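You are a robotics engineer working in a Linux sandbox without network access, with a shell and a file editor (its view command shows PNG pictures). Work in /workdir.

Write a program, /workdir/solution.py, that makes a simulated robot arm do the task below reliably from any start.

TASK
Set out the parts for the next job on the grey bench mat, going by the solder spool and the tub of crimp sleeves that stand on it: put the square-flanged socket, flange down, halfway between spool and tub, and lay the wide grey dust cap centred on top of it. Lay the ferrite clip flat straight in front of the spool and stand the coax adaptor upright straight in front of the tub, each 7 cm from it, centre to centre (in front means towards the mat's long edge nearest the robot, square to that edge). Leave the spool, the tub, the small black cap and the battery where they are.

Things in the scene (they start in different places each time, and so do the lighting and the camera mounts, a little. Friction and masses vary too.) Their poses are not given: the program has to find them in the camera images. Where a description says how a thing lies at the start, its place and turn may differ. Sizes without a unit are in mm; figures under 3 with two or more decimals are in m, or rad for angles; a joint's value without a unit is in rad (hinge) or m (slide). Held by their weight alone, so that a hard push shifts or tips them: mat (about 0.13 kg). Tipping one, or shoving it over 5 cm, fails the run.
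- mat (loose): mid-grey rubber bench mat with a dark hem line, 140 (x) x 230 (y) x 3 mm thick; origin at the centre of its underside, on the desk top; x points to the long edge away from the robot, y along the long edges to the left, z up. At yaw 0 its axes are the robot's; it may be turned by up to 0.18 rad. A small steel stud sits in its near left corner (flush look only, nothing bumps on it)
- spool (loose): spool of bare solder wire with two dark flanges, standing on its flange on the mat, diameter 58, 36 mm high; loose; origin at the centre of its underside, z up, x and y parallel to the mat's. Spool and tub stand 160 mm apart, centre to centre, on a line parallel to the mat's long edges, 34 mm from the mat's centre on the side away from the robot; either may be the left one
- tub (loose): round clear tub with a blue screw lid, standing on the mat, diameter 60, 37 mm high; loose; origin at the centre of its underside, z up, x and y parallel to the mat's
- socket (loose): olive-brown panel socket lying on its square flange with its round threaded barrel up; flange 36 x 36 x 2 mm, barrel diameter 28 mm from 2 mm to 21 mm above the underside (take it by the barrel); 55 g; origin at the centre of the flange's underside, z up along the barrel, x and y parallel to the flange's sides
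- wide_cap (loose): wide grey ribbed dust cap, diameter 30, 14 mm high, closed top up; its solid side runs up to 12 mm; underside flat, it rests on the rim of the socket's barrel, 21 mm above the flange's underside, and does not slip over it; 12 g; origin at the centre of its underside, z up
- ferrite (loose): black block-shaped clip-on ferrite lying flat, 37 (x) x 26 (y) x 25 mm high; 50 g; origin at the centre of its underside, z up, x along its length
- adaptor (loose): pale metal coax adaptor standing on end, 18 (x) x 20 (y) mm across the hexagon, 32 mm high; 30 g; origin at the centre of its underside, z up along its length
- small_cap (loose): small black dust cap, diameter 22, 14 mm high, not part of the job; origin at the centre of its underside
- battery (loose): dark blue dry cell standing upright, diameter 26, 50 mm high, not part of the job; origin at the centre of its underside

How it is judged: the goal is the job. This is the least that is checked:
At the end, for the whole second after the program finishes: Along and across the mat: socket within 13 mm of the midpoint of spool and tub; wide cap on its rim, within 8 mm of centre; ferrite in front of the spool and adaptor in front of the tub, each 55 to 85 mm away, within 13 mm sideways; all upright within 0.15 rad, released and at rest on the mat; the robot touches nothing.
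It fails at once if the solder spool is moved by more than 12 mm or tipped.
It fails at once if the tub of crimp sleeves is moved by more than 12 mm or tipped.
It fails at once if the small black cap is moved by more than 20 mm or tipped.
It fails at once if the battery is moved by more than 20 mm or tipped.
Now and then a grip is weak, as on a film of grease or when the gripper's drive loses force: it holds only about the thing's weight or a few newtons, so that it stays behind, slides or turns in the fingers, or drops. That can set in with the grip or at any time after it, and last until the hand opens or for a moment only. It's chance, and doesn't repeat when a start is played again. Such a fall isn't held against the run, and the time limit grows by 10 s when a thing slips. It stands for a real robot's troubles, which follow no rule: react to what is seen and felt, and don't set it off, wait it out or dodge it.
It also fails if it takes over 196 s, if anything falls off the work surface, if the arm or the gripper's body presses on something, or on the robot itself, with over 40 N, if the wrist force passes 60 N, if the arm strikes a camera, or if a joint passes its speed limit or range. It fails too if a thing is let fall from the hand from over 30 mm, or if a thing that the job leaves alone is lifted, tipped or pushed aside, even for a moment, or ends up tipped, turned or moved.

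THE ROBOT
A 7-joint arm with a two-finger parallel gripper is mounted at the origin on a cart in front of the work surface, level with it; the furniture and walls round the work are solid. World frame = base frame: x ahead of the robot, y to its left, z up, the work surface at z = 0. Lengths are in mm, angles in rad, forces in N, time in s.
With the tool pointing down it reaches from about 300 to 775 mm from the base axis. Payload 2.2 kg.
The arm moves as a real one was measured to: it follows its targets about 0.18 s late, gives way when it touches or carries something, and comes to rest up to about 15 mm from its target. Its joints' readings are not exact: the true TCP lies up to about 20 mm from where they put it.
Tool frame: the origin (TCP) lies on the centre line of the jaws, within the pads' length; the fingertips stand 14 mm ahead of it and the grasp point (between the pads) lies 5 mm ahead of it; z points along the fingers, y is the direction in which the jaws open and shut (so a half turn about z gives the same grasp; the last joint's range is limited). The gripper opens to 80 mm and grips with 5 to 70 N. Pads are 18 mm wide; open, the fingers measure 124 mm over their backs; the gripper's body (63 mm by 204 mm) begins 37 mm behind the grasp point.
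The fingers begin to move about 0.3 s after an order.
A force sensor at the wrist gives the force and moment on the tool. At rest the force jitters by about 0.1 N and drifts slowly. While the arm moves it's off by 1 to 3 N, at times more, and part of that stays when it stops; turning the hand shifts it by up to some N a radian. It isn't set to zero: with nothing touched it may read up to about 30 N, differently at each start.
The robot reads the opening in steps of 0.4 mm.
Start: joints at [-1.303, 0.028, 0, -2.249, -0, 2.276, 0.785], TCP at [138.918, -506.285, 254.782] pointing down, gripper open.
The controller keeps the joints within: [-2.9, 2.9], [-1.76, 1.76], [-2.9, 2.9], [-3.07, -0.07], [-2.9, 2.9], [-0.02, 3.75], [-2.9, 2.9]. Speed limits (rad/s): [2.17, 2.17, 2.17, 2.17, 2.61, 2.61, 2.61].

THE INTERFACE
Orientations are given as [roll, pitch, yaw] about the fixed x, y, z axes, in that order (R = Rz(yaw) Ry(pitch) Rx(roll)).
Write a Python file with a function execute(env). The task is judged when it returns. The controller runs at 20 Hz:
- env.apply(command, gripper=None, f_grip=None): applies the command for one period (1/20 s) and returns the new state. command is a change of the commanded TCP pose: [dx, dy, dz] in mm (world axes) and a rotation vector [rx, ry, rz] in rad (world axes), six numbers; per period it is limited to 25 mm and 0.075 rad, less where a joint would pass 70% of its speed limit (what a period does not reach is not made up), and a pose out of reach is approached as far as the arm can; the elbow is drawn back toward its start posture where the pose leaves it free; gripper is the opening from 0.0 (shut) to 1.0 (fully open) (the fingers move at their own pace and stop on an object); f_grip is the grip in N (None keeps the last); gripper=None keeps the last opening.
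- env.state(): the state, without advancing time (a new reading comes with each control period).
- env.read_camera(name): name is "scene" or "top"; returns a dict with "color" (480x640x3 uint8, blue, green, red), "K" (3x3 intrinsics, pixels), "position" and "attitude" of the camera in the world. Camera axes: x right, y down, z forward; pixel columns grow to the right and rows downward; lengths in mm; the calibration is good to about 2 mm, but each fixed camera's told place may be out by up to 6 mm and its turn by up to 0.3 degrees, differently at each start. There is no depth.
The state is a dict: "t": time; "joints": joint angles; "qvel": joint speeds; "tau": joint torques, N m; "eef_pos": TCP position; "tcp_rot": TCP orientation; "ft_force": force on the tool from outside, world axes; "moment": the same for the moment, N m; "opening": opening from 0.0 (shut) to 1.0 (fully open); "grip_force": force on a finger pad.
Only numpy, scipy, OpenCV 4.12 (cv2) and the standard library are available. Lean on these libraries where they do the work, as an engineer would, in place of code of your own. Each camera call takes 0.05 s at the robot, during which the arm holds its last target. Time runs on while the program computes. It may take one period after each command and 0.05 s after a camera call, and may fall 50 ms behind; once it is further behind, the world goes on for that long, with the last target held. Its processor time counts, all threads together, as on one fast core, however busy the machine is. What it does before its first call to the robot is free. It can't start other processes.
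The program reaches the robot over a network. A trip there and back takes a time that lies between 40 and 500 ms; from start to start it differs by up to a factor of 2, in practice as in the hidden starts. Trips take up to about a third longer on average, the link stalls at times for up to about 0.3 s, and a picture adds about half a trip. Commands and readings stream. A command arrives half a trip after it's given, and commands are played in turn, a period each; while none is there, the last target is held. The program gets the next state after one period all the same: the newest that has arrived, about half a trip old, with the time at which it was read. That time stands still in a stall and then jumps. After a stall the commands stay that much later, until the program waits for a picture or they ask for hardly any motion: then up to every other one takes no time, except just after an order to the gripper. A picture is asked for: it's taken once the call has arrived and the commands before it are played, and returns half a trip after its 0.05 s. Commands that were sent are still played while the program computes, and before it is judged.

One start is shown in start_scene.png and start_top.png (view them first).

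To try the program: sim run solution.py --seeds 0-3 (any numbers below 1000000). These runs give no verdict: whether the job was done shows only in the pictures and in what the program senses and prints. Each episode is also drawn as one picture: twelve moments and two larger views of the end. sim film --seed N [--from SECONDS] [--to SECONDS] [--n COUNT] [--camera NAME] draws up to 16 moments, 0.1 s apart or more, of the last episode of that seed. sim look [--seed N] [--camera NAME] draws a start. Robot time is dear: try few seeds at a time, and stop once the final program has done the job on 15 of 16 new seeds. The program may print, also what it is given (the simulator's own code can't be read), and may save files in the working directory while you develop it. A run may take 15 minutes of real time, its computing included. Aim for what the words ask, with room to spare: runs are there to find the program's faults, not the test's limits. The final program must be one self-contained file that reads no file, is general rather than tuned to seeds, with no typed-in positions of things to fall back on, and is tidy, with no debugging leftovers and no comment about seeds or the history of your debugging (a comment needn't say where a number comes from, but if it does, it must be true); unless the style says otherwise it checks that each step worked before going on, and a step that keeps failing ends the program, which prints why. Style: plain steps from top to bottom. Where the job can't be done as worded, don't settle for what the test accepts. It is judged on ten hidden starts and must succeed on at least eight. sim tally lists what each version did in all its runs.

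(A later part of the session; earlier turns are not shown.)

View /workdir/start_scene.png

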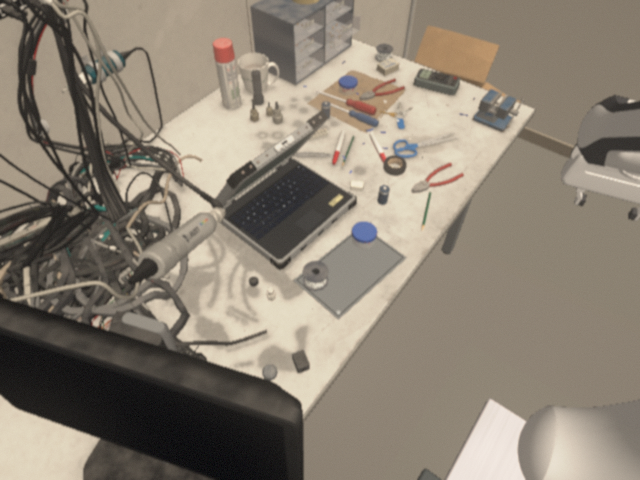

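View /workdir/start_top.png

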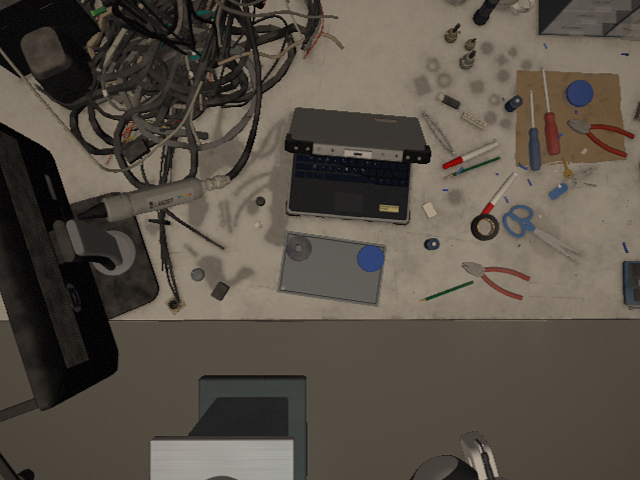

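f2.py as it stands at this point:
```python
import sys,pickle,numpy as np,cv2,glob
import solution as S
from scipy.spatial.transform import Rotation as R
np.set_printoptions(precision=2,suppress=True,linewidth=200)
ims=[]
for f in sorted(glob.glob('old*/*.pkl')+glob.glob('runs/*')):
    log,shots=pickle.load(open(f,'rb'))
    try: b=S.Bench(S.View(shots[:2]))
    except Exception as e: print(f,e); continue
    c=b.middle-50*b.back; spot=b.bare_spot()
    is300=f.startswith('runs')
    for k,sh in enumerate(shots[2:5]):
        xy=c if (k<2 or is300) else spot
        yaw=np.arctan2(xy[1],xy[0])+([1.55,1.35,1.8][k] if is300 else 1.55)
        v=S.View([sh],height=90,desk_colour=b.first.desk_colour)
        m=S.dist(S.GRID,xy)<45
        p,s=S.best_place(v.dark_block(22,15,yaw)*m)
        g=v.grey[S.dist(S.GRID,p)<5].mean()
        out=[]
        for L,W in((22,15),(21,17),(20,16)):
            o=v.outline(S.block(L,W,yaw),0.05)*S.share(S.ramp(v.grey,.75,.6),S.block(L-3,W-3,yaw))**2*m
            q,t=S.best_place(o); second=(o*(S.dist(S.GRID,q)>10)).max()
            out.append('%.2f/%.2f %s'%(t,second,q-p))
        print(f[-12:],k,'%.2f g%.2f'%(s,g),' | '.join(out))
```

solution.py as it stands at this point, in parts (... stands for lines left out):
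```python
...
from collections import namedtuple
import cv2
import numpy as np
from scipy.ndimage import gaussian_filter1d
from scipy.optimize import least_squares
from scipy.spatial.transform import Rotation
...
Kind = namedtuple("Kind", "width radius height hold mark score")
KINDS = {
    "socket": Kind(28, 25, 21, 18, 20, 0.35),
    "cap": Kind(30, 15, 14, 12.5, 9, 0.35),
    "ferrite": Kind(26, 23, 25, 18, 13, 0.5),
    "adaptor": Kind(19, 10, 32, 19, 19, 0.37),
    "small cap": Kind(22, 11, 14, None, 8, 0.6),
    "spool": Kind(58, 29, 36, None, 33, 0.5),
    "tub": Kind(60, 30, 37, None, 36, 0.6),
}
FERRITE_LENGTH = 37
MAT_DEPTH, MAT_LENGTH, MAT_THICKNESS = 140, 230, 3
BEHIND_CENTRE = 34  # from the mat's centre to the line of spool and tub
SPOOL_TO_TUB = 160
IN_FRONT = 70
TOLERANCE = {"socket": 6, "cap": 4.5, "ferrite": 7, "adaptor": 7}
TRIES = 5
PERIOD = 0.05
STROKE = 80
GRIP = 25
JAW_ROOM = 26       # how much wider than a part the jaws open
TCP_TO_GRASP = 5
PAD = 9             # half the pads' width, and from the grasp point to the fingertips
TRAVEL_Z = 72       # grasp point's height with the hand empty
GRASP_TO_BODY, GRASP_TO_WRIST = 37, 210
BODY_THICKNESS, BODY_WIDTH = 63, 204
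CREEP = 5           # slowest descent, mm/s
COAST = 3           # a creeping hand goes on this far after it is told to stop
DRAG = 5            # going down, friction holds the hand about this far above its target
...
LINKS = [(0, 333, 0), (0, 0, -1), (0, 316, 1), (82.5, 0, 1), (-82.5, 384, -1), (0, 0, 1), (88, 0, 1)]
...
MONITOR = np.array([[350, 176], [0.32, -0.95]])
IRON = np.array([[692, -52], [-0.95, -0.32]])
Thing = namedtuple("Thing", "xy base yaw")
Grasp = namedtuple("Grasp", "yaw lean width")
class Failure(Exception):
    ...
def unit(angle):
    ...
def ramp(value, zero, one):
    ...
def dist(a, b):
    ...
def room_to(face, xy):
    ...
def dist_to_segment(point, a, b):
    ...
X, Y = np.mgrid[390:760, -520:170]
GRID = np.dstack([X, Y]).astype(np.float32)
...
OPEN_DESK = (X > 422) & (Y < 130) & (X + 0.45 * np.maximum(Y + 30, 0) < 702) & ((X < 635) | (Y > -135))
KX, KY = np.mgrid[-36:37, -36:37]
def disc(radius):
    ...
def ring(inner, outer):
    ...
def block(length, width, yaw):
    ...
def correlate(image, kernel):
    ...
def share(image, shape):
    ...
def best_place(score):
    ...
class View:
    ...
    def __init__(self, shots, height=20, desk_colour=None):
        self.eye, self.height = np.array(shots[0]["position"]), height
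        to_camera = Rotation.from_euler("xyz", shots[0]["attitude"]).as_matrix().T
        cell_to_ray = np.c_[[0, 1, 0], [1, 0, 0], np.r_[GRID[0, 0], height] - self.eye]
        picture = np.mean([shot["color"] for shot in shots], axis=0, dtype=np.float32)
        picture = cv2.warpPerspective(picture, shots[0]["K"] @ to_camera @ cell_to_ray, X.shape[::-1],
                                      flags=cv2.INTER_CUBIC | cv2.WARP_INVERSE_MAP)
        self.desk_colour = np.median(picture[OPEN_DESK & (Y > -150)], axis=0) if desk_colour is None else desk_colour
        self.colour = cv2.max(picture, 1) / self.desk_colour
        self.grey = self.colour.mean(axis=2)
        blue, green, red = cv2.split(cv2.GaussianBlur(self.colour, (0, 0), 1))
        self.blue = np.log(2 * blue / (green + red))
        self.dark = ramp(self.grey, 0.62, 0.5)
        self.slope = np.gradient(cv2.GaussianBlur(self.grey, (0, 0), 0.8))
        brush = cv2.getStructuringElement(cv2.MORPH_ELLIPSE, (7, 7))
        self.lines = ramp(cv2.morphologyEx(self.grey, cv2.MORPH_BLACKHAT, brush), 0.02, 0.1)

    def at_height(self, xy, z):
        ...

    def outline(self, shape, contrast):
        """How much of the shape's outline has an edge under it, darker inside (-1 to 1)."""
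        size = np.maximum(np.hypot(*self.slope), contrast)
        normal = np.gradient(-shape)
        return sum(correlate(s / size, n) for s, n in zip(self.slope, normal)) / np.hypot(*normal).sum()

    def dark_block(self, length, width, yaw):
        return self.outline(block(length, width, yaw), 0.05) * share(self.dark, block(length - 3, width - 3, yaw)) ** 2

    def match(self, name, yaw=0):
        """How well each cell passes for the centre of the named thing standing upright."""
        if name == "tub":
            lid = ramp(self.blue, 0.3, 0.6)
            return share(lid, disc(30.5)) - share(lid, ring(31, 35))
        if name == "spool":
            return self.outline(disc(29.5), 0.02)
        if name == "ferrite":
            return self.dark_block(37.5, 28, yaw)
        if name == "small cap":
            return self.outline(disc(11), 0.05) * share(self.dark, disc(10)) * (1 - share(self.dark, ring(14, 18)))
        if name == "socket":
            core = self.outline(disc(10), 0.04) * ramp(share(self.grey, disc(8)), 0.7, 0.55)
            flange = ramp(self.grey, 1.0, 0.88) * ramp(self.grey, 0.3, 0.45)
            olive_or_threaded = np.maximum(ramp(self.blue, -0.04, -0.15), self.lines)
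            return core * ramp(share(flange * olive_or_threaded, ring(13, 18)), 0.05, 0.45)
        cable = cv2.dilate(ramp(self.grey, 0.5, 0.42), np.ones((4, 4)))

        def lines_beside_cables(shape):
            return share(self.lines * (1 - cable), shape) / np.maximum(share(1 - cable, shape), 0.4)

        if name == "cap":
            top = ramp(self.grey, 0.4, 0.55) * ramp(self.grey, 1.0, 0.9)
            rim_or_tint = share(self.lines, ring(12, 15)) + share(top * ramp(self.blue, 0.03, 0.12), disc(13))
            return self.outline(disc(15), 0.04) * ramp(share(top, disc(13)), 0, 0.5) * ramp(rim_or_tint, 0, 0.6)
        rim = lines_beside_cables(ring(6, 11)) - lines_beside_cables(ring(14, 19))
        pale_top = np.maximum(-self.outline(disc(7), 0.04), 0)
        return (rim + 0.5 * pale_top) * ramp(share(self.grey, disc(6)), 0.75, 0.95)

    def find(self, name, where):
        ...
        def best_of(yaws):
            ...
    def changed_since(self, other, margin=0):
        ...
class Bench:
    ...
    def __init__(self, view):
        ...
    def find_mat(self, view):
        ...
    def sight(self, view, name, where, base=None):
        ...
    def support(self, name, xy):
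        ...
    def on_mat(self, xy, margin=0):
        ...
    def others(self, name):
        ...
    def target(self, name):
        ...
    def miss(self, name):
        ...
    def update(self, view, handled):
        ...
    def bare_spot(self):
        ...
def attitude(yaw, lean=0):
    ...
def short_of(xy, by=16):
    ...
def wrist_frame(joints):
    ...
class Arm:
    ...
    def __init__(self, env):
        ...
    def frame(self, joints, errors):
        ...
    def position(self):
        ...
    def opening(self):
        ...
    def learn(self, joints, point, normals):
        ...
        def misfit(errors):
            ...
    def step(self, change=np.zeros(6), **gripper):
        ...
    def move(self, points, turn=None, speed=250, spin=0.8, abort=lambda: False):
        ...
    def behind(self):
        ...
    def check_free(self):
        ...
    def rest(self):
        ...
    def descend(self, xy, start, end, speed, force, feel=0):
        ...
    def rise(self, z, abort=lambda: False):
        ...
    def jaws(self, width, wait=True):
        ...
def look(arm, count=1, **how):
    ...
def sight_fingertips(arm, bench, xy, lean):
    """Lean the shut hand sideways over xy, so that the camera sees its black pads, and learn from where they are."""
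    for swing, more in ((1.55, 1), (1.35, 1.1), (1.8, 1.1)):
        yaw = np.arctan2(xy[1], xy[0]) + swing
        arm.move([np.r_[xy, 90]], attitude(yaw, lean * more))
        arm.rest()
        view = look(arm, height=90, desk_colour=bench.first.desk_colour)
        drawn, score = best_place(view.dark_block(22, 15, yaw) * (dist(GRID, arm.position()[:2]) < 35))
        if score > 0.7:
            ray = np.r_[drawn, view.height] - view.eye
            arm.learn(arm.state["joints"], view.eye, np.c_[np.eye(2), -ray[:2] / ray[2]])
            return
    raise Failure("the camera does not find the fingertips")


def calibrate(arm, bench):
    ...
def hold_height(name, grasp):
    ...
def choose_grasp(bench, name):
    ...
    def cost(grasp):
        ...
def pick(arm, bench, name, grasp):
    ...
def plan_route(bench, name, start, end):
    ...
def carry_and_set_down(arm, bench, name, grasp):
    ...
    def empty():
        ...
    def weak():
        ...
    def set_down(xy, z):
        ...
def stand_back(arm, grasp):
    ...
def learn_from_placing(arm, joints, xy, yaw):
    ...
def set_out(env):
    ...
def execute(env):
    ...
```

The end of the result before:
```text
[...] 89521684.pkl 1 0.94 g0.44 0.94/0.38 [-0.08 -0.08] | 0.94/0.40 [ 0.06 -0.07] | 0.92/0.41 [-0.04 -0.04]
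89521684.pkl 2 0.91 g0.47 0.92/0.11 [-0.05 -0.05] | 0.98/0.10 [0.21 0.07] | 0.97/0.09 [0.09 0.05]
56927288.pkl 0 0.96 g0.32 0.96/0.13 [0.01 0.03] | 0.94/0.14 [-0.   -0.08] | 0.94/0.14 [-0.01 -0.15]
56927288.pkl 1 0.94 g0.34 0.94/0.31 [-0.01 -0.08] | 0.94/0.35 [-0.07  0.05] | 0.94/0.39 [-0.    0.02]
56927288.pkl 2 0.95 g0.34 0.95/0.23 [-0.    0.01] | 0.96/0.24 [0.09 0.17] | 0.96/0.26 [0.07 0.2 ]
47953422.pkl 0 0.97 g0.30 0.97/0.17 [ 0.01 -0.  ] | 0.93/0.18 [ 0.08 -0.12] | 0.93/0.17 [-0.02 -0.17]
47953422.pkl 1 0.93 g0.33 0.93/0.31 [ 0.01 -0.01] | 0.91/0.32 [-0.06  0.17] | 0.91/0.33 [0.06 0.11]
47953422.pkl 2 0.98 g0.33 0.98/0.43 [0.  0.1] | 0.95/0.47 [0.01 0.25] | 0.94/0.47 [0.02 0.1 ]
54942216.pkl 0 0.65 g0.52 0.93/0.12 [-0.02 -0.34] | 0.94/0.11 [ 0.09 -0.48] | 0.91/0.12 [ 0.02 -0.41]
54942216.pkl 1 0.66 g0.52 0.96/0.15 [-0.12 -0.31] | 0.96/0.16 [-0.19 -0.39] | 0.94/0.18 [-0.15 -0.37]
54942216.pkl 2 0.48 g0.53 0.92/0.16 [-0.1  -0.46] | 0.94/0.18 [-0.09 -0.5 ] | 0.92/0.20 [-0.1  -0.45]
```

```bash
cd /workdir && python3 - <<'E'
s=open('solution.py').read()
def r(a,b):
    global s
    assert s.count(a)==1,a
    s=s.replace(a,b)
r("""    def dark_block(self, length, width, yaw):
        return self.outline(block(length, width, yaw), 0.05) * share(self.dark, block(length - 3, width - 3, yaw)) ** 2
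""","""    def dark_block(self, length, width, yaw, dark):
        return self.outline(block(length, width, yaw), 0.05) * share(dark, block(length - 3, width - 3, yaw)) ** 2
""")
r("self.dark_block(37.5, 28, yaw)","self.dark_block(37.5, 28, yaw, self.dark)")
r("""        drawn, score = best_place(view.dark_block(22, 15, yaw) * (dist(GRID, arm.position()[:2]) < 35))
""","""        dark = ramp(view.grey, 0.82, 0.68)      # the leaning pads may catch the light and look grey
        drawn, score = best_place(view.dark_block(22, 15, yaw, dark) * (dist(GRID, arm.position()[:2]) < 35))
""")
open('solution.py','w').write(s)
s=open('f2.py').read()
s=s.replace("v.dark_block(22,15,yaw)","v.dark_block(22,15,yaw,v.dark)").replace("((22,15),(21,17),(20,16))","((22,15),)").replace(".75,.6",".82,.68")
open('f2.py','w').write(s)
E
python3 f2.py | tail -n +13 | awk '{print $5}' | tr '/' ' ' | python3 -c "
import sys,numpy as np;a=np.loadtxt(sys.stdin);print(a.min(0),a.max(0))"; cat p3.py | head -40
```

```text
[0.92 0.09] [0.99 0.63]
import pickle,time,solution as S,numpy as np,cv2
A=pickle.load(open('all.pkl','rb'))
rec={};out={}
of=S.best_place
def bp(s):
    p,v=of(s);global last;last=(v,(s*(S.dist(S.GRID,p)>20)).max(),p);return p,v
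S.best_place=bp
ofind=S.View.find
def find(self,n,w):
    r=ofind(self,n,w);rec.setdefault(n,[]).append((i,*last[:2]));p=last[2]
    im=cv2.getRectSubPix(self.colour.astype('f4'),(57,57),(p[1]+520,p[0]-390))[::-1,::-1]
    im=cv2.resize(np.clip(im*150,0,255).astype(np.uint8),(100,100),interpolation=cv2.INTER_CUBIC);cv2.circle(im,(50,50),1,(0,0,255),-1);cv2.putText(im,str(i),(2,12),0,.45,(0,0,255),1);out.setdefault(n,[]).append(im)
    return r
S.View.find=find
for i,d in enumerate(A):
    t=time.process_time()
    try:
        b=S.Bench(S.View(d['top'][:2]));t=time.process_time()-t
        sp=b.bare_spot();rec.setdefault('spot',[]).append((i,min(S.dist(sp,t.xy)-k.radius for t,k in b.others(None)),0));rec.setdefault('dark',[]).append((i,S.dist(S.GRID,sp)[b.first.grey<.55].min(),0))
    except S.Failure as e: print(i,e)
for n,r in rec.items():
    r=np.array(r);print(n,'min',r[:,1].min().round(2),'max2',r[:,2].max().round(2),r[np.argsort(r[:,1]-r[:,2])[:5]].round(2).tolist())
g=lambda L:np.vstack([np.hstack((L+[L[0]*0]*80)[j:j+10]) for j in range(0,80,10)])
cv2.imwrite('a.png',np.hstack([g(out['cap']),g(out['small cap'])]))
```

```bash
cd /workdir && sed -i 's/if score > 0.7:/if score > 0.75:/' solution.py && python3 p3.py && python3 - <<'E'
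import pickle,numpy as np,solution as S
A=pickle.load(open('all.pkl','rb'));g=[]
for d in A:
    v=S.View(d['top'][:2])
    try:b=S.Bench(v)
    except S.Failure: continue
    g.append([v.grey[S.dist(S.GRID,b.things['ferrite'].xy)<9].mean(), v.grey[S.dist(S.GRID,b.middle-50*b.back)<9].mean()])
g=np.array(g);print(np.sort(g[:,0])[-8:],np.sort(g[:,1])[[0,1,2,-3,-2,-1]])
E
```

```text
0 the adaptor is not to be seen standing upright
tub min 0.88 max2 0.23 [[79.0, 0.88, 0.22], [35.0, 0.88, 0.21], [32.0, 0.9, 0.22], [25.0, 0.9, 0.22], [26.0, 0.9, 0.22]]
spool min 0.71 max2 0.36 [[31.0, 0.78, 0.3], [42.0, 0.79, 0.29], [56.0, 0.86, 0.36], [0.0, 0.8, 0.28], [61.0, 0.71, 0.19]]
ferrite min 0.64 max2 0.32 [[68.0, 0.7, 0.32], [53.0, 0.64, 0.17], [39.0, 0.84, 0.28], [26.0, 0.74, 0.17], [2.0, 0.78, 0.2]]
socket min 0.79 max2 0.32 [[17.0, 0.95, 0.32], [30.0, 0.96, 0.32], [10.0, 0.94, 0.27], [6.0, 0.94, 0.27], [7.0, 0.79, 0.12]]
cap min 0.45 max2 0.37 [[44.0, 0.45, 0.27], [6.0, 0.76, 0.3], [33.0, 0.74, 0.26], [77.0, 0.76, 0.27], [4.0, 0.74, 0.22]]
adaptor min 0.36 max2 0.35 [[0.0, 0.36, 0.27], [33.0, 0.54, 0.35], [41.0, 0.48, 0.29], [32.0, 0.48, 0.27], [75.0, 0.49, 0.28]]
small cap min 0.44 max2 0.53 [[17.0, 0.47, 0.45], [39.0, 0.44, 0.36], [9.0, 0.46, 0.38], [36.0, 0.46, 0.38], [35.0, 0.76, 0.45]]
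spot min 41.75 max2 0.0 [[1.0, 41.75, 0.0], [15.0, 45.0, 0.0], [54.0, 45.0, 0.0], [56.0, 45.0, 0.0], [67.0, 45.0, 0.0]]
dark min 41.63 max2 0.0 [[1.0, 41.63, 0.0], [5.0, 44.38, 0.0], [11.0, 44.38, 0.0], [22.0, 44.38, 0.0], [26.0, 44.38, 0.0]]
[0.45045406 0.45249555 0.45332894 0.45345765 0.45379716 0.45416024
 0.46236613 0.4830016 ] [0.67818624 0.6975594  0.71167916 1.1537582  1.2050492  1.2085165 ]
```

```bash
cd /workdir && sed -i 's/self.dark = ramp(self.grey, 0.62, 0.5)/self.dark = ramp(self.grey, 0.68, 0.56)/' solution.py && python3 p3.py | grep -E "ferrite|small|not" && python3 - <<'E'
import pickle,numpy as np,solution as S,glob
for f in sorted(glob.glob('old*/*.pkl'))[4:]:
    log,shots=pickle.load(open(f,'rb'))
    b=S.Bench(S.View(shots[:2]))
    v=S.View(shots[-1:],desk_colour=b.first.desk_colour)
    m=b.on_mat(S.GRID,8)
    sc=np.max([v.match('ferrite',y) for y in np.arange(0,np.pi,np.pi/24)],0)*m
    p,s=S.best_place(sc)
    print(round(b.first.grey[S.dist(S.GRID,b.things['ferrite'].xy)<9].mean(),2),round(v.grey[S.dist(S.GRID,p)<9].mean(),2),round(s,2),round((sc*(S.dist(S.GRID,p)>20)).max(),2))
E
```

```text
0 the adaptor is not to be seen standing upright
ferrite min 0.65 max2 0.36 [[68.0, 0.72, 0.36], [53.0, 0.65, 0.18], [39.0, 0.84, 0.31], [2.0, 0.79, 0.25], [26.0, 0.74, 0.18]]
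small cap min 0.43 max2 0.51 [[17.0, 0.46, 0.44], [39.0, 0.43, 0.37], [9.0, 0.47, 0.38], [36.0, 0.46, 0.37], [35.0, 0.75, 0.44]]
0.36 0.36 0.95 0.41
0.37 0.47 0.31 0.29
0.44 0.45 0.89 0.28
0.44 0.44 0.92 0.29
0.36 0.37 0.93 0.29
0.36 0.36 0.95 0.41
0.37 0.38 0.94 0.46
0.44 0.43 0.94 0.39
0.37 0.37 0.95 0.37
0.37 0.36 0.92 0.3
0.37 0.37 0.95 0.41
0.37 0.37 0.94 0.31
0.37 0.37 0.89 0.31
0.38 0.37 0.92 0.36
0.45 0.44 0.94 0.33
0.37 0.51 0.33 0.3
0.38 0.37 0.91 0.35
```

```bash
cd /workdir && sim run solution.py --seeds 300,304,305,306,307
```

```text
seed 300: ran (96.42 s, 2.08 s of it while the program computed)
  peaks (forces smoothed over 0.04 s; joint_speed as a share of its limit): {'wrist_N': 8.78, 'joint_speed': 0.44}
  printed:
    socket: 0.5 mm from its place at 38 s
    cap: 0.6 mm from its place at 57 s
    ferrite: 1.4 mm from its place at 77 s
    adaptor: 0.8 mm from its place at 95 s
    Done: all four parts are seen in their places.
seed 304: ran (97.74 s, 1.97 s of it while the program computed)
  peaks (forces smoothed over 0.04 s; joint_speed as a share of its limit): {'wrist_N': 8.08, 'joint_speed': 0.43}
  printed:
    socket: 1.4 mm from its place at 39 s
    cap: 0.9 mm from its place at 59 s
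    adaptor: 1.6 mm from its place at 76 s
    ferrite: 0.7 mm from its place at 96 s
    Done: all four parts are seen in their places.
seed 305: ran (99.12 s, 1.93 s of it while the program computed)
  peaks (forces smoothed over 0.04 s; joint_speed as a share of its limit): {'wrist_N': 7.18, 'joint_speed': 0.36}
  printed:
    socket: 0.4 mm from its place at 38 s
    cap: 1.8 mm from its place at 59 s
    ferrite: 1.0 mm from its place at 78 s
    adaptor: 0.5 mm from its place at 98 s
    Done: all four parts are seen in their places.
seed 306: ran (101.89 s, 2.09 s of it while the program computed)
  peaks (forces smoothed over 0.04 s; joint_speed as a share of its limit): {'wrist_N': 7.9, 'joint_speed': 0.41}
  printed:
    socket: 1.1 mm from its place at 40 s
    cap: 0.8 mm from its place at 60 s
    ferrite: 4.0 mm from its place at 81 s
    adaptor: 0.4 mm from its place at 100 s
    Done: all four parts are seen in their places.
seed 307: ran (108.32 s, 2.07 s of it while the program computed)
  peaks (forces smoothed over 0.04 s; joint_speed as a share of its limit): {'wrist_N': 8.01, 'joint_speed': 0.4}
  printed:
    socket: 0.5 mm from its place at 43 s
    cap: 0.7 mm from its place at 65 s
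    ferrite: 2.1 mm from its place at 87 s
    adaptor: 2.2 mm from its place at 107 s
    Done: all four parts are seen in their places.
seed 300 drawn, picture: /workdir/pics/film_47_300.png
seed 304 drawn, picture: /workdir/pics/film_47_304.png
seed 305 drawn, picture: /workdir/pics/film_47_305.png
seed 306 drawn, picture: /workdir/pics/film_47_306.png
seed 307 drawn, picture: /workdir/pics/film_47_307.png
5 run
```

```bash
cd /workdir && sim run solution.py --seeds 308-313 | grep -v drawn; sim tally | tail -3
```

```text
seed 308: ran (96.77 s, 1.97 s of it while the program computed)
  peaks (forces smoothed over 0.04 s; joint_speed as a share of its limit): {'wrist_N': 7.49, 'joint_speed': 0.41}
  printed:
    socket: 1.7 mm from its place at 39 s
    cap: 1.8 mm from its place at 60 s
    adaptor: 0.9 mm from its place at 78 s
    ferrite: 0.2 mm from its place at 95 s
    Done: all four parts are seen in their places.
seed 309: ran (103.83 s, 2.16 s of it while the program computed)
  peaks (forces smoothed over 0.04 s; joint_speed as a share of its limit): {'wrist_N': 9.42, 'joint_speed': 0.53}
  printed:
    socket: 0.4 mm from its place at 42 s
    cap: 2.3 mm from its place at 64 s
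    adaptor: 0.9 mm from its place at 83 s
    ferrite: 0.8 mm from its place at 102 s
    Done: all four parts are seen in their places.
seed 310: ran (119.49 s, 2.12 s of it while the program computed)
  peaks (forces smoothed over 0.04 s; joint_speed as a share of its limit): {'wrist_N': 9.21, 'joint_speed': 0.56}
  printed:
    socket: 0.3 mm from its place at 41 s
    cap: the grip gave way on lifting
    cap: 178.8 mm from its place at 55 s
    cap: 1.0 mm from its place at 75 s
    adaptor: 0.1 mm from its place at 95 s
    ferrite: 3.1 mm from its place at 117 s
    Done: all four parts are seen in their places.
seed 311: ran (133.12 s, 2.21 s of it while the program computed)
  peaks (forces smoothed over 0.04 s; joint_speed as a share of its limit): {'wrist_N': 7.73, 'joint_speed': 0.5}
  printed:
    socket: 1.6 mm from its place at 42 s
    cap: the grip gave way on lifting
    cap: 192.4 mm from its place at 57 s
    cap: 0.1 mm from its place at 77 s
    adaptor: the grip gave way on lifting
    adaptor: 256.9 mm from its place at 93 s
    adaptor: 2.7 mm from its place at 111 s
    ferrite: 2.1 mm from its place at 131 s
    Done: all four parts are seen in their places.
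seed 312: ran (96.68 s, 2.08 s of it while the program computed)
  peaks (forces smoothed over 0.04 s; joint_speed as a share of its limit): {'wrist_N': 6.06, 'joint_speed': 0.36}
  printed:
    socket: 1.0 mm from its place at 38 s
    cap: 0.8 mm from its place at 57 s
    ferrite: 1.6 mm from its place at 77 s
    adaptor: 1.3 mm from its place at 95 s
    Done: all four parts are seen in their places.
seed 313: ran (102.24 s, 2.15 s of it while the program computed)
  peaks (forces smoothed over 0.04 s; joint_speed as a share of its limit): {'wrist_N': 8.28, 'joint_speed': 0.43}
  printed:
    socket: 0.2 mm from its place at 39 s
    cap: 0.1 mm from its place at 59 s
    ferrite: 3.9 mm from its place at 82 s
    adaptor: 0.2 mm from its place at 101 s
    Done: all four parts are seen in their places.
6 run
version 12, solution.py: 4 runs, on seeds 300-303; peak wrist force 10 N, highest fall 0 mm, largest shift of a thing to be left alone 0 mm
version 13, dev.py: 1 runs, on seeds 300; peak wrist force 1 N, highest fall 0 mm, largest shift of a thing to be left alone 0 mm
version 14, solution.py as it stands: 11 runs, on seeds 300,304-313; peak wrist force 9 N, highest fall 0 mm, largest shift of a thing to be left alone 0 mm
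```

```bash
cd /workdir && sim run solution.py --seeds 314-319 | grep -v drawn; sim tally | tail -1; ls pics | grep -E "_3[01][0-9]"
```

```text
seed 314: ran (42.05 s, 1.13 s of it while the program computed)
  peaks (forces smoothed over 0.04 s; joint_speed as a share of its limit): {'wrist_N': 8.42, 'joint_speed': 0.45}
  printed:
    Stopped: the socket is not to be seen standing upright.
seed 315: ran (95.97 s, 2.22 s of it while the program computed)
  peaks (forces smoothed over 0.04 s; joint_speed as a share of its limit): {'wrist_N': 8.62, 'joint_speed': 0.42}
  printed:
    socket: 0.8 mm from its place at 38 s
    cap: 1.2 mm from its place at 59 s
    adaptor: 1.1 mm from its place at 77 s
    ferrite: 1.1 mm from its place at 94 s
    Done: all four parts are seen in their places.
seed 316: ran (116.99 s, 2.44 s of it while the program computed)
  peaks (forces smoothed over 0.04 s; joint_speed as a share of its limit): {'wrist_N': 9.63, 'joint_speed': 0.48}
  printed:
    socket: the grip gave way on lifting
    socket: 173.1 mm from its place at 35 s
    socket: 1.3 mm from its place at 54 s
    cap: 0.6 mm from its place at 73 s
    adaptor: 3.1 mm from its place at 92 s
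    ferrite: 4.1 mm from its place at 115 s
    Done: all four parts are seen in their places.
seed 317: ran (123.06 s, 2.35 s of it while the program computed)
  peaks (forces smoothed over 0.04 s; joint_speed as a share of its limit): {'wrist_N': 9.56, 'joint_speed': 0.5}
  printed:
    socket: 0.6 mm from its place at 41 s
    cap: the grip gave way on lifting
    cap: 206.5 mm from its place at 59 s
    cap: 0.7 mm from its place at 79 s
    ferrite: 1.1 mm from its place at 99 s
    adaptor: 3.1 mm from its place at 121 s
    Done: all four parts are seen in their places.
seed 318: ran (151.21 s, 2.85 s of it while the program computed)
  peaks (forces smoothed over 0.04 s; joint_speed as a share of its limit): {'wrist_N': 7.9, 'joint_speed': 0.39}
  printed:
    socket: the grip gave way on lifting
    socket: 388.2 mm from its place at 38 s
    socket: 0.9 mm from its place at 61 s
    cap: 1.9 mm from its place at 81 s
    adaptor: 123.3 mm from its place at 100 s
    adaptor: the jaws stopped at 0 mm, not 19
    adaptor: 0.6 mm from its place at 112 s
    cap: 1.3 mm from its place at 129 s
    ferrite: 0.8 mm from its place at 149 s
    Done: all four parts are seen in their places.
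seed 319: ran (134.72 s, 2.38 s of it while the program computed)
  peaks (forces smoothed over 0.04 s; joint_speed as a share of its limit): {'wrist_N': 8.61, 'joint_speed': 0.51}
  printed:
    socket: the grip gave way on lifting
    socket: 345.3 mm from its place at 36 s
    socket: 0.5 mm from its place at 58 s
    cap: 1.4 mm from its place at 77 s
    ferrite: 3.2 mm from its place at 96 s
    adaptor: the grip gave way on lifting
    adaptor: 194.1 mm from its place at 112 s
    adaptor: 1.8 mm from its place at 133 s
    Done: all four parts are seen in their places.
6 run
version 14, solution.py as it stands: 17 runs, on seeds 300,304-319; peak wrist force 10 N, highest fall 0 mm, largest shift of a thing to be left alone 0 mm
film_41_300.png
film_41_301.png
film_41_302.png
film_41_303.png
film_42_300.png
film_47_300.png
film_47_304.png
film_47_305.png
film_47_306.png
film_47_307.png
film_53_308.png
film_53_309.png
film_53_310.png
film_53_311.png
film_53_312.png
film_53_313.png
film_59_314.png
film_59_315.png
film_59_316.png
film_59_317.png
film_59_318.png
film_59_319.png
```

View /workdir/pics/film_59_314.png

View /workdir/pics/film_59_318.png

```bash
cd /workdir && sim film --seed 318 --from 98 --to 130 --n 16 --camera top
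```

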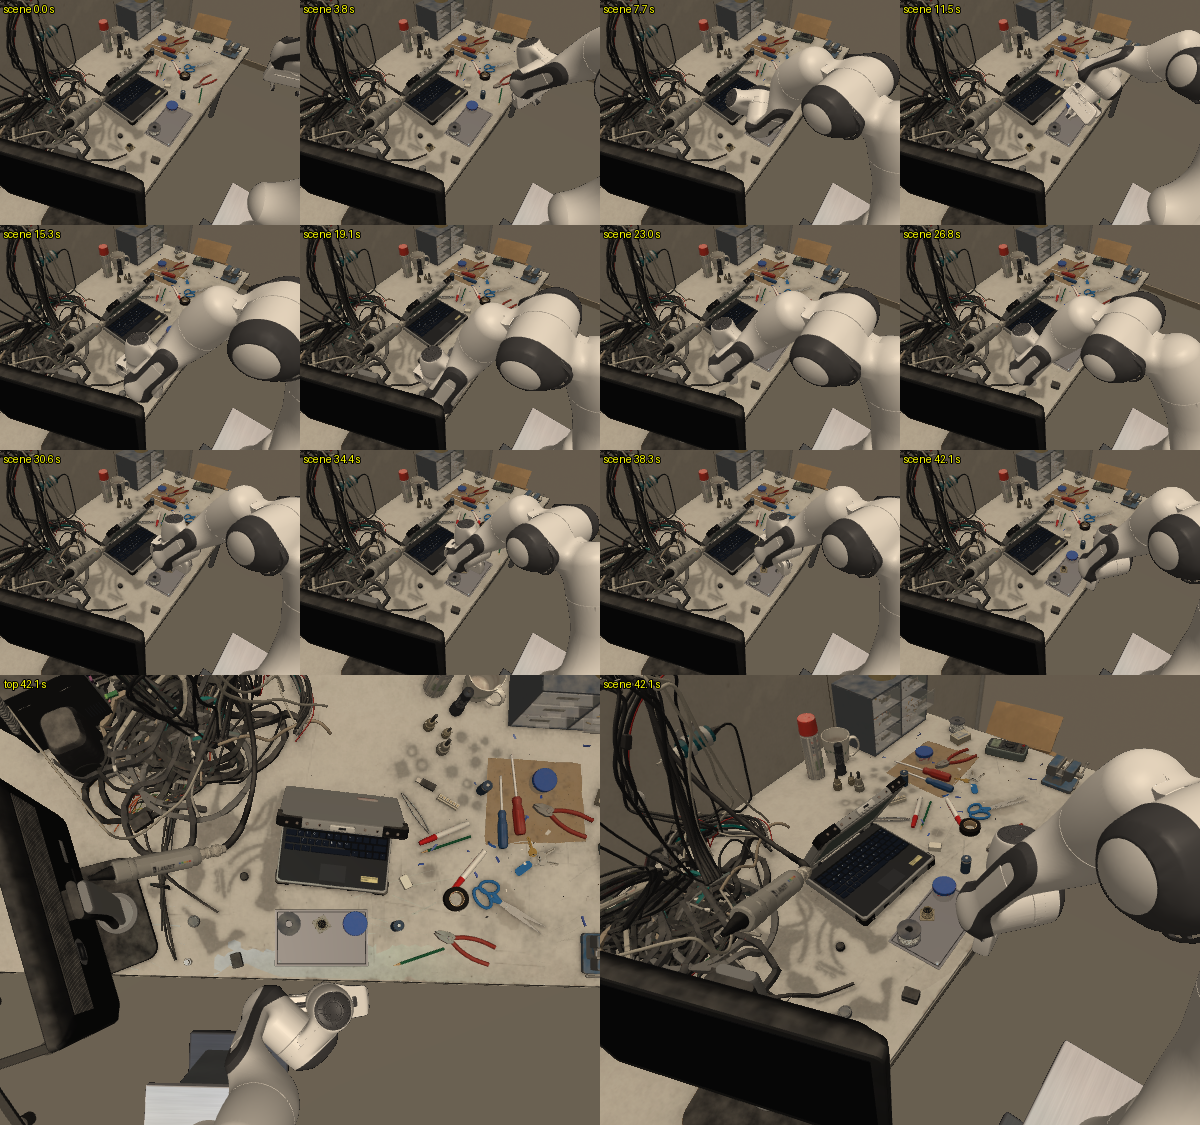

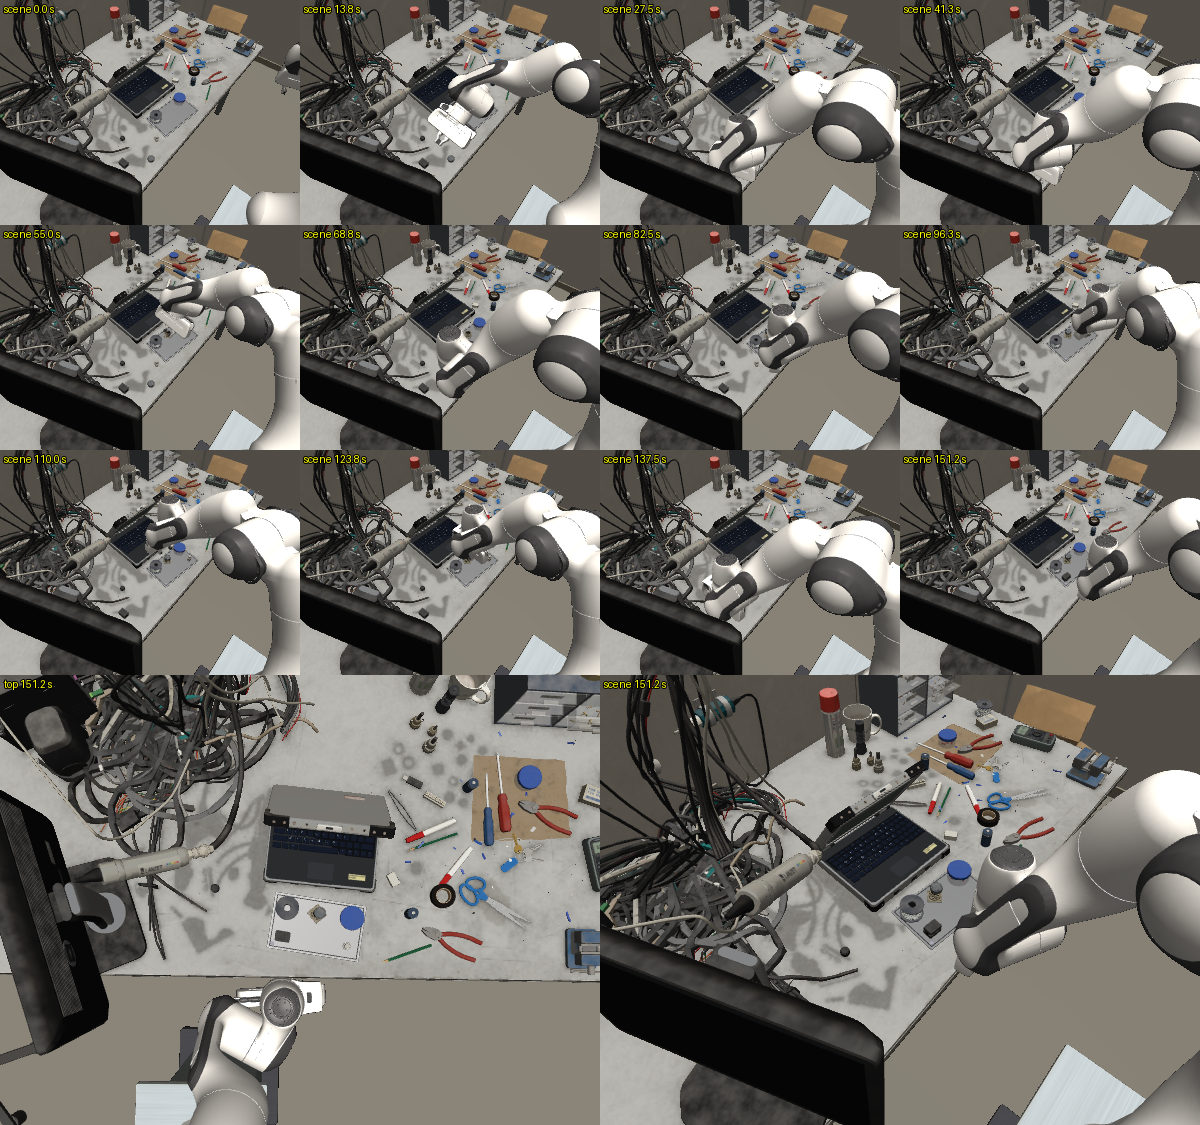

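```text
picture: /workdir/pics/part_2_318.png
```

View /workdir/pics/part_2_318.png

```bash
cd /workdir && cat solution.py tail.py > dev.py && mv runs/* old2/; sim run dev.py --seeds 314,318
```

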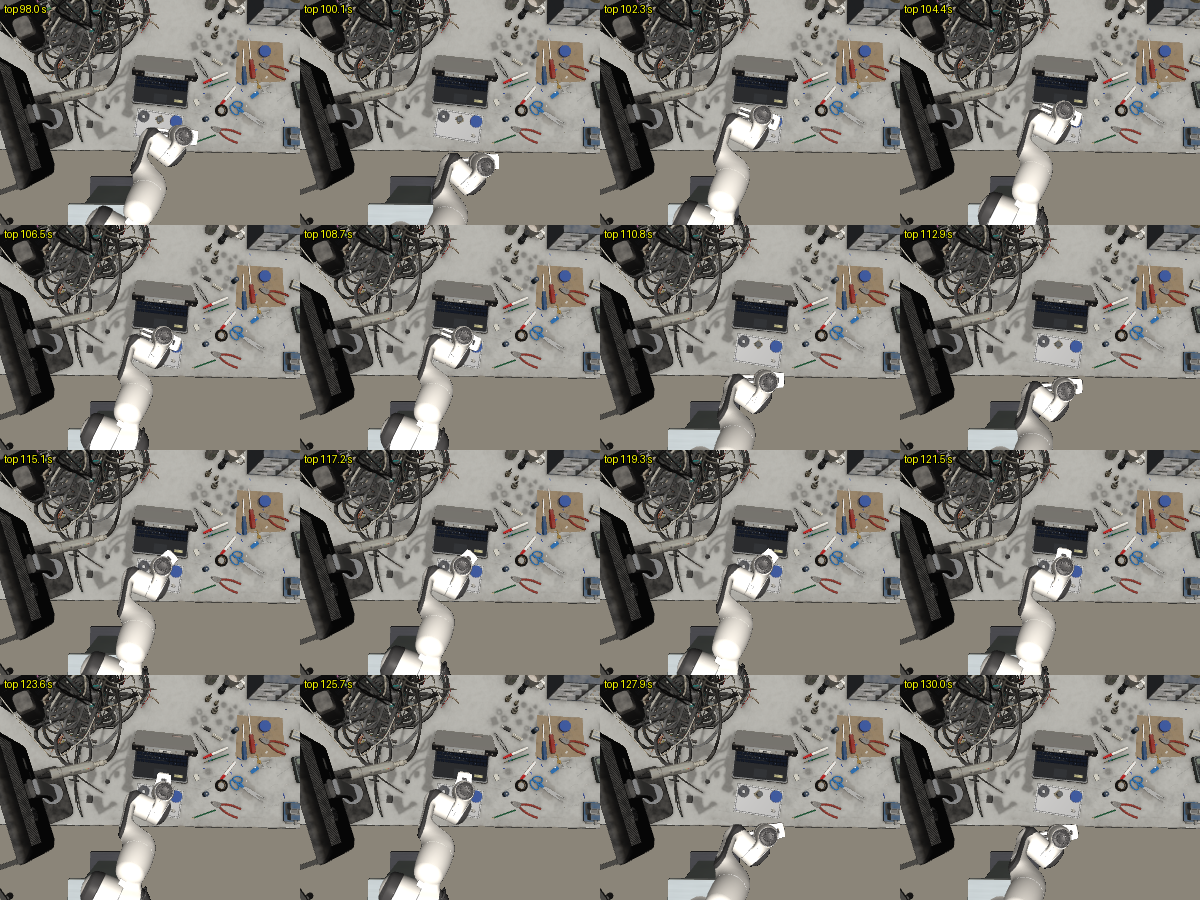

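```text
seed 314: ran (68.48 s, 1.33 s of it while the program computed)
  peaks (forces smoothed over 0.04 s; joint_speed as a share of its limit): {'wrist_N': 8.42, 'joint_speed': 0.45}
  printed:
       t15.1-19.4 descend [501.  15. -21.] err [ 0.3 -0.2 29.6] touch True
       t20.5 cal [ -1.8   9.8   5.5 -11.   15.8   4.8  -0. ] [0.  0.7]
       socket [0.85, 0.0, 28.0]
       t21.9-25.3 descend [590.2 -43.3  18. ] err [-0.4 -0.2  2.3] touch False
       t26.4 jaws 0 25.8 24.9 [590.8 -43.5  17.4]
    socket: the grip gave way on lifting
       t29.1 jaws 54 53.8 0.0 [595.6 -43.1  32.8]
       seen [ 46.5 216. ] [0.51] mat [0. 0.]
    socket: 220.9 mm from its place at 33 s
       socket [0.85, 0.0, 28.0]
       t34.1-37.5 descend [590.5 -42.7  18. ] err [-0.2 -0.3  2.1] touch False
       t38.6 jaws 0 25.8 14.1 [591.1 -43.3  17.1]
    socket: the grip gave way on lifting
       t39.3-41.8 descend [591.3 -43.4  17.1] err [-1.9  0.3 -2.4] touch False
       t43.0 jaws 54 53.8 0.0 [591.1 -43.2  15. ]
       seen [ 43.3 218.3] [0.47] mat [0. 0.]
    socket: 222.6 mm from its place at 47 s
       socket [0.85, 0.0, 28.0]
       t48.2-51.7 descend [587.3 -40.5  18. ] err [-0.3 -0.2  1.9] touch False
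       t52.8 jaws 0 25.8 24.9 [587.9 -41.   17. ]
       t56.7-61.2 descend [ 548.2 -259.2   19.9] err [ 0.8 -0.8 -0. ] touch True
       t62.3 jaws 54 53.8 0.0 [ 550.1 -260.8   20.8]
       seen [ 43.3 218.3] [0.24] mat [0. 0.]
    Stopped: the socket is not to be seen standing upright.
    runs/1799224053626470393.pkl [0.93, 0.9, 0.93, 0.52, 0.94, 0.66, 0.98, 0.94, 0.93, 0.97, 0.93, 0.9, 0.51, 0.93, 0.9, 0.47, 0.93, 0.9, 0.24]
seed 318: ran (103.57 s, 2.23 s of it while the program computed)
  peaks (forces smoothed over 0.04 s; joint_speed as a share of its limit): {'wrist_N': 7.99, 'joint_speed': 0.39}
  printed:
       t15.3-19.7 descend [526. -22. -21.] err [ 0.3 -0.1 29.6] touch True
       t20.9 cal [ -1.2   9.2   7.6 -11.7  15.2   3.9   0. ] [-2.8  0.7]
       socket [1.9, 0.4, 28.0]
       t22.0-25.2 descend [473.3  91.1  20.5] err [-0.4 -1.   2.4] touch False
       t26.4 jaws 0 25.4 24.9 [474.1  90.3  19.4]
       t31.1-35.5 descend [ 567.2 -281.2   22.4] err [ 0.8 -0.8  0.2] touch True
       t36.7 jaws 54 53.8 0.0 [ 569.4 -282.    23.8]
       seen [-0.6  0.8] [0.96] mat [0. 0.]
    socket: 1.0 mm from its place at 42 s
       cap [0.85, 0.0, 30.0]
       t43.6-47.1 descend [466.4 -29.   12.5] err [-0.1  0.   2.5] touch False
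       t48.2 jaws 0 28.0 25.0 [467.2 -29.5  10.9]
       t52.2-56.5 descend [ 566.8 -279.3   34.9] err [ 1.6 -1.2  0. ] touch True
       t57.7 jaws 56 56.0 0.0 [ 569.  -281.    35.4]
       seen [-0.2  2.2] [0.85] mat [-0. -0.]
    cap: 2.2 mm from its place at 62 s
       adaptor [0.85, 0.0, 19.0]
       t63.5-67.3 descend [ 506.9 -114.9   19. ] err [ 0.  -0.3  2.7] touch False
       t68.4 jaws 0 18.1 25.0 [ 507.4 -115.5   17.8]
       t71.6-75.6 descend [ 487.1 -349.2   20.9] err [ 1.1 -1.1 -0. ] touch True
       t76.7 jaws 45 45.0 0.0 [ 489.4 -350.8   21.4]
       seen [-0.6  0.1] [0.45] mat [ 0. -0.]
    adaptor: 0.6 mm from its place at 80 s
       ferrite [1.57, 0.2, 37.0]
       t82.7-86.2 descend [538.1  62.4  19.3] err [-0.3 -0.1  2.4] touch False
       t87.3 jaws 0 35.8 25.0 [538.8  62.6  18.4]
       t91.7-96.2 descend [ 509.  -191.8   21.2] err [ 2.1 -1.3  0.3] touch True
       t97.6 jaws 63 63.0 0.0 [ 512.  -192.6   21.6]
       seen [0.7 0.4] [0.84] mat [0. 0.]
    ferrite: 0.8 mm from its place at 101 s
    Done: all four parts are seen in their places.
    runs/1799224100603190704.pkl [0.9, 0.94, 0.95, 0.82, 0.97, 0.64, 0.97, 0.94, 0.94, 0.9, 0.9, 0.94, 0.96, 0.9, 0.94, 0.85, 0.9, 0.94, 0.45, 0.9, 0.94, 0.84]
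seed 314 drawn, picture: /workdir/pics/film_61_314.png
seed 318 drawn, picture: /workdir/pics/film_61_318.png
2 run
```

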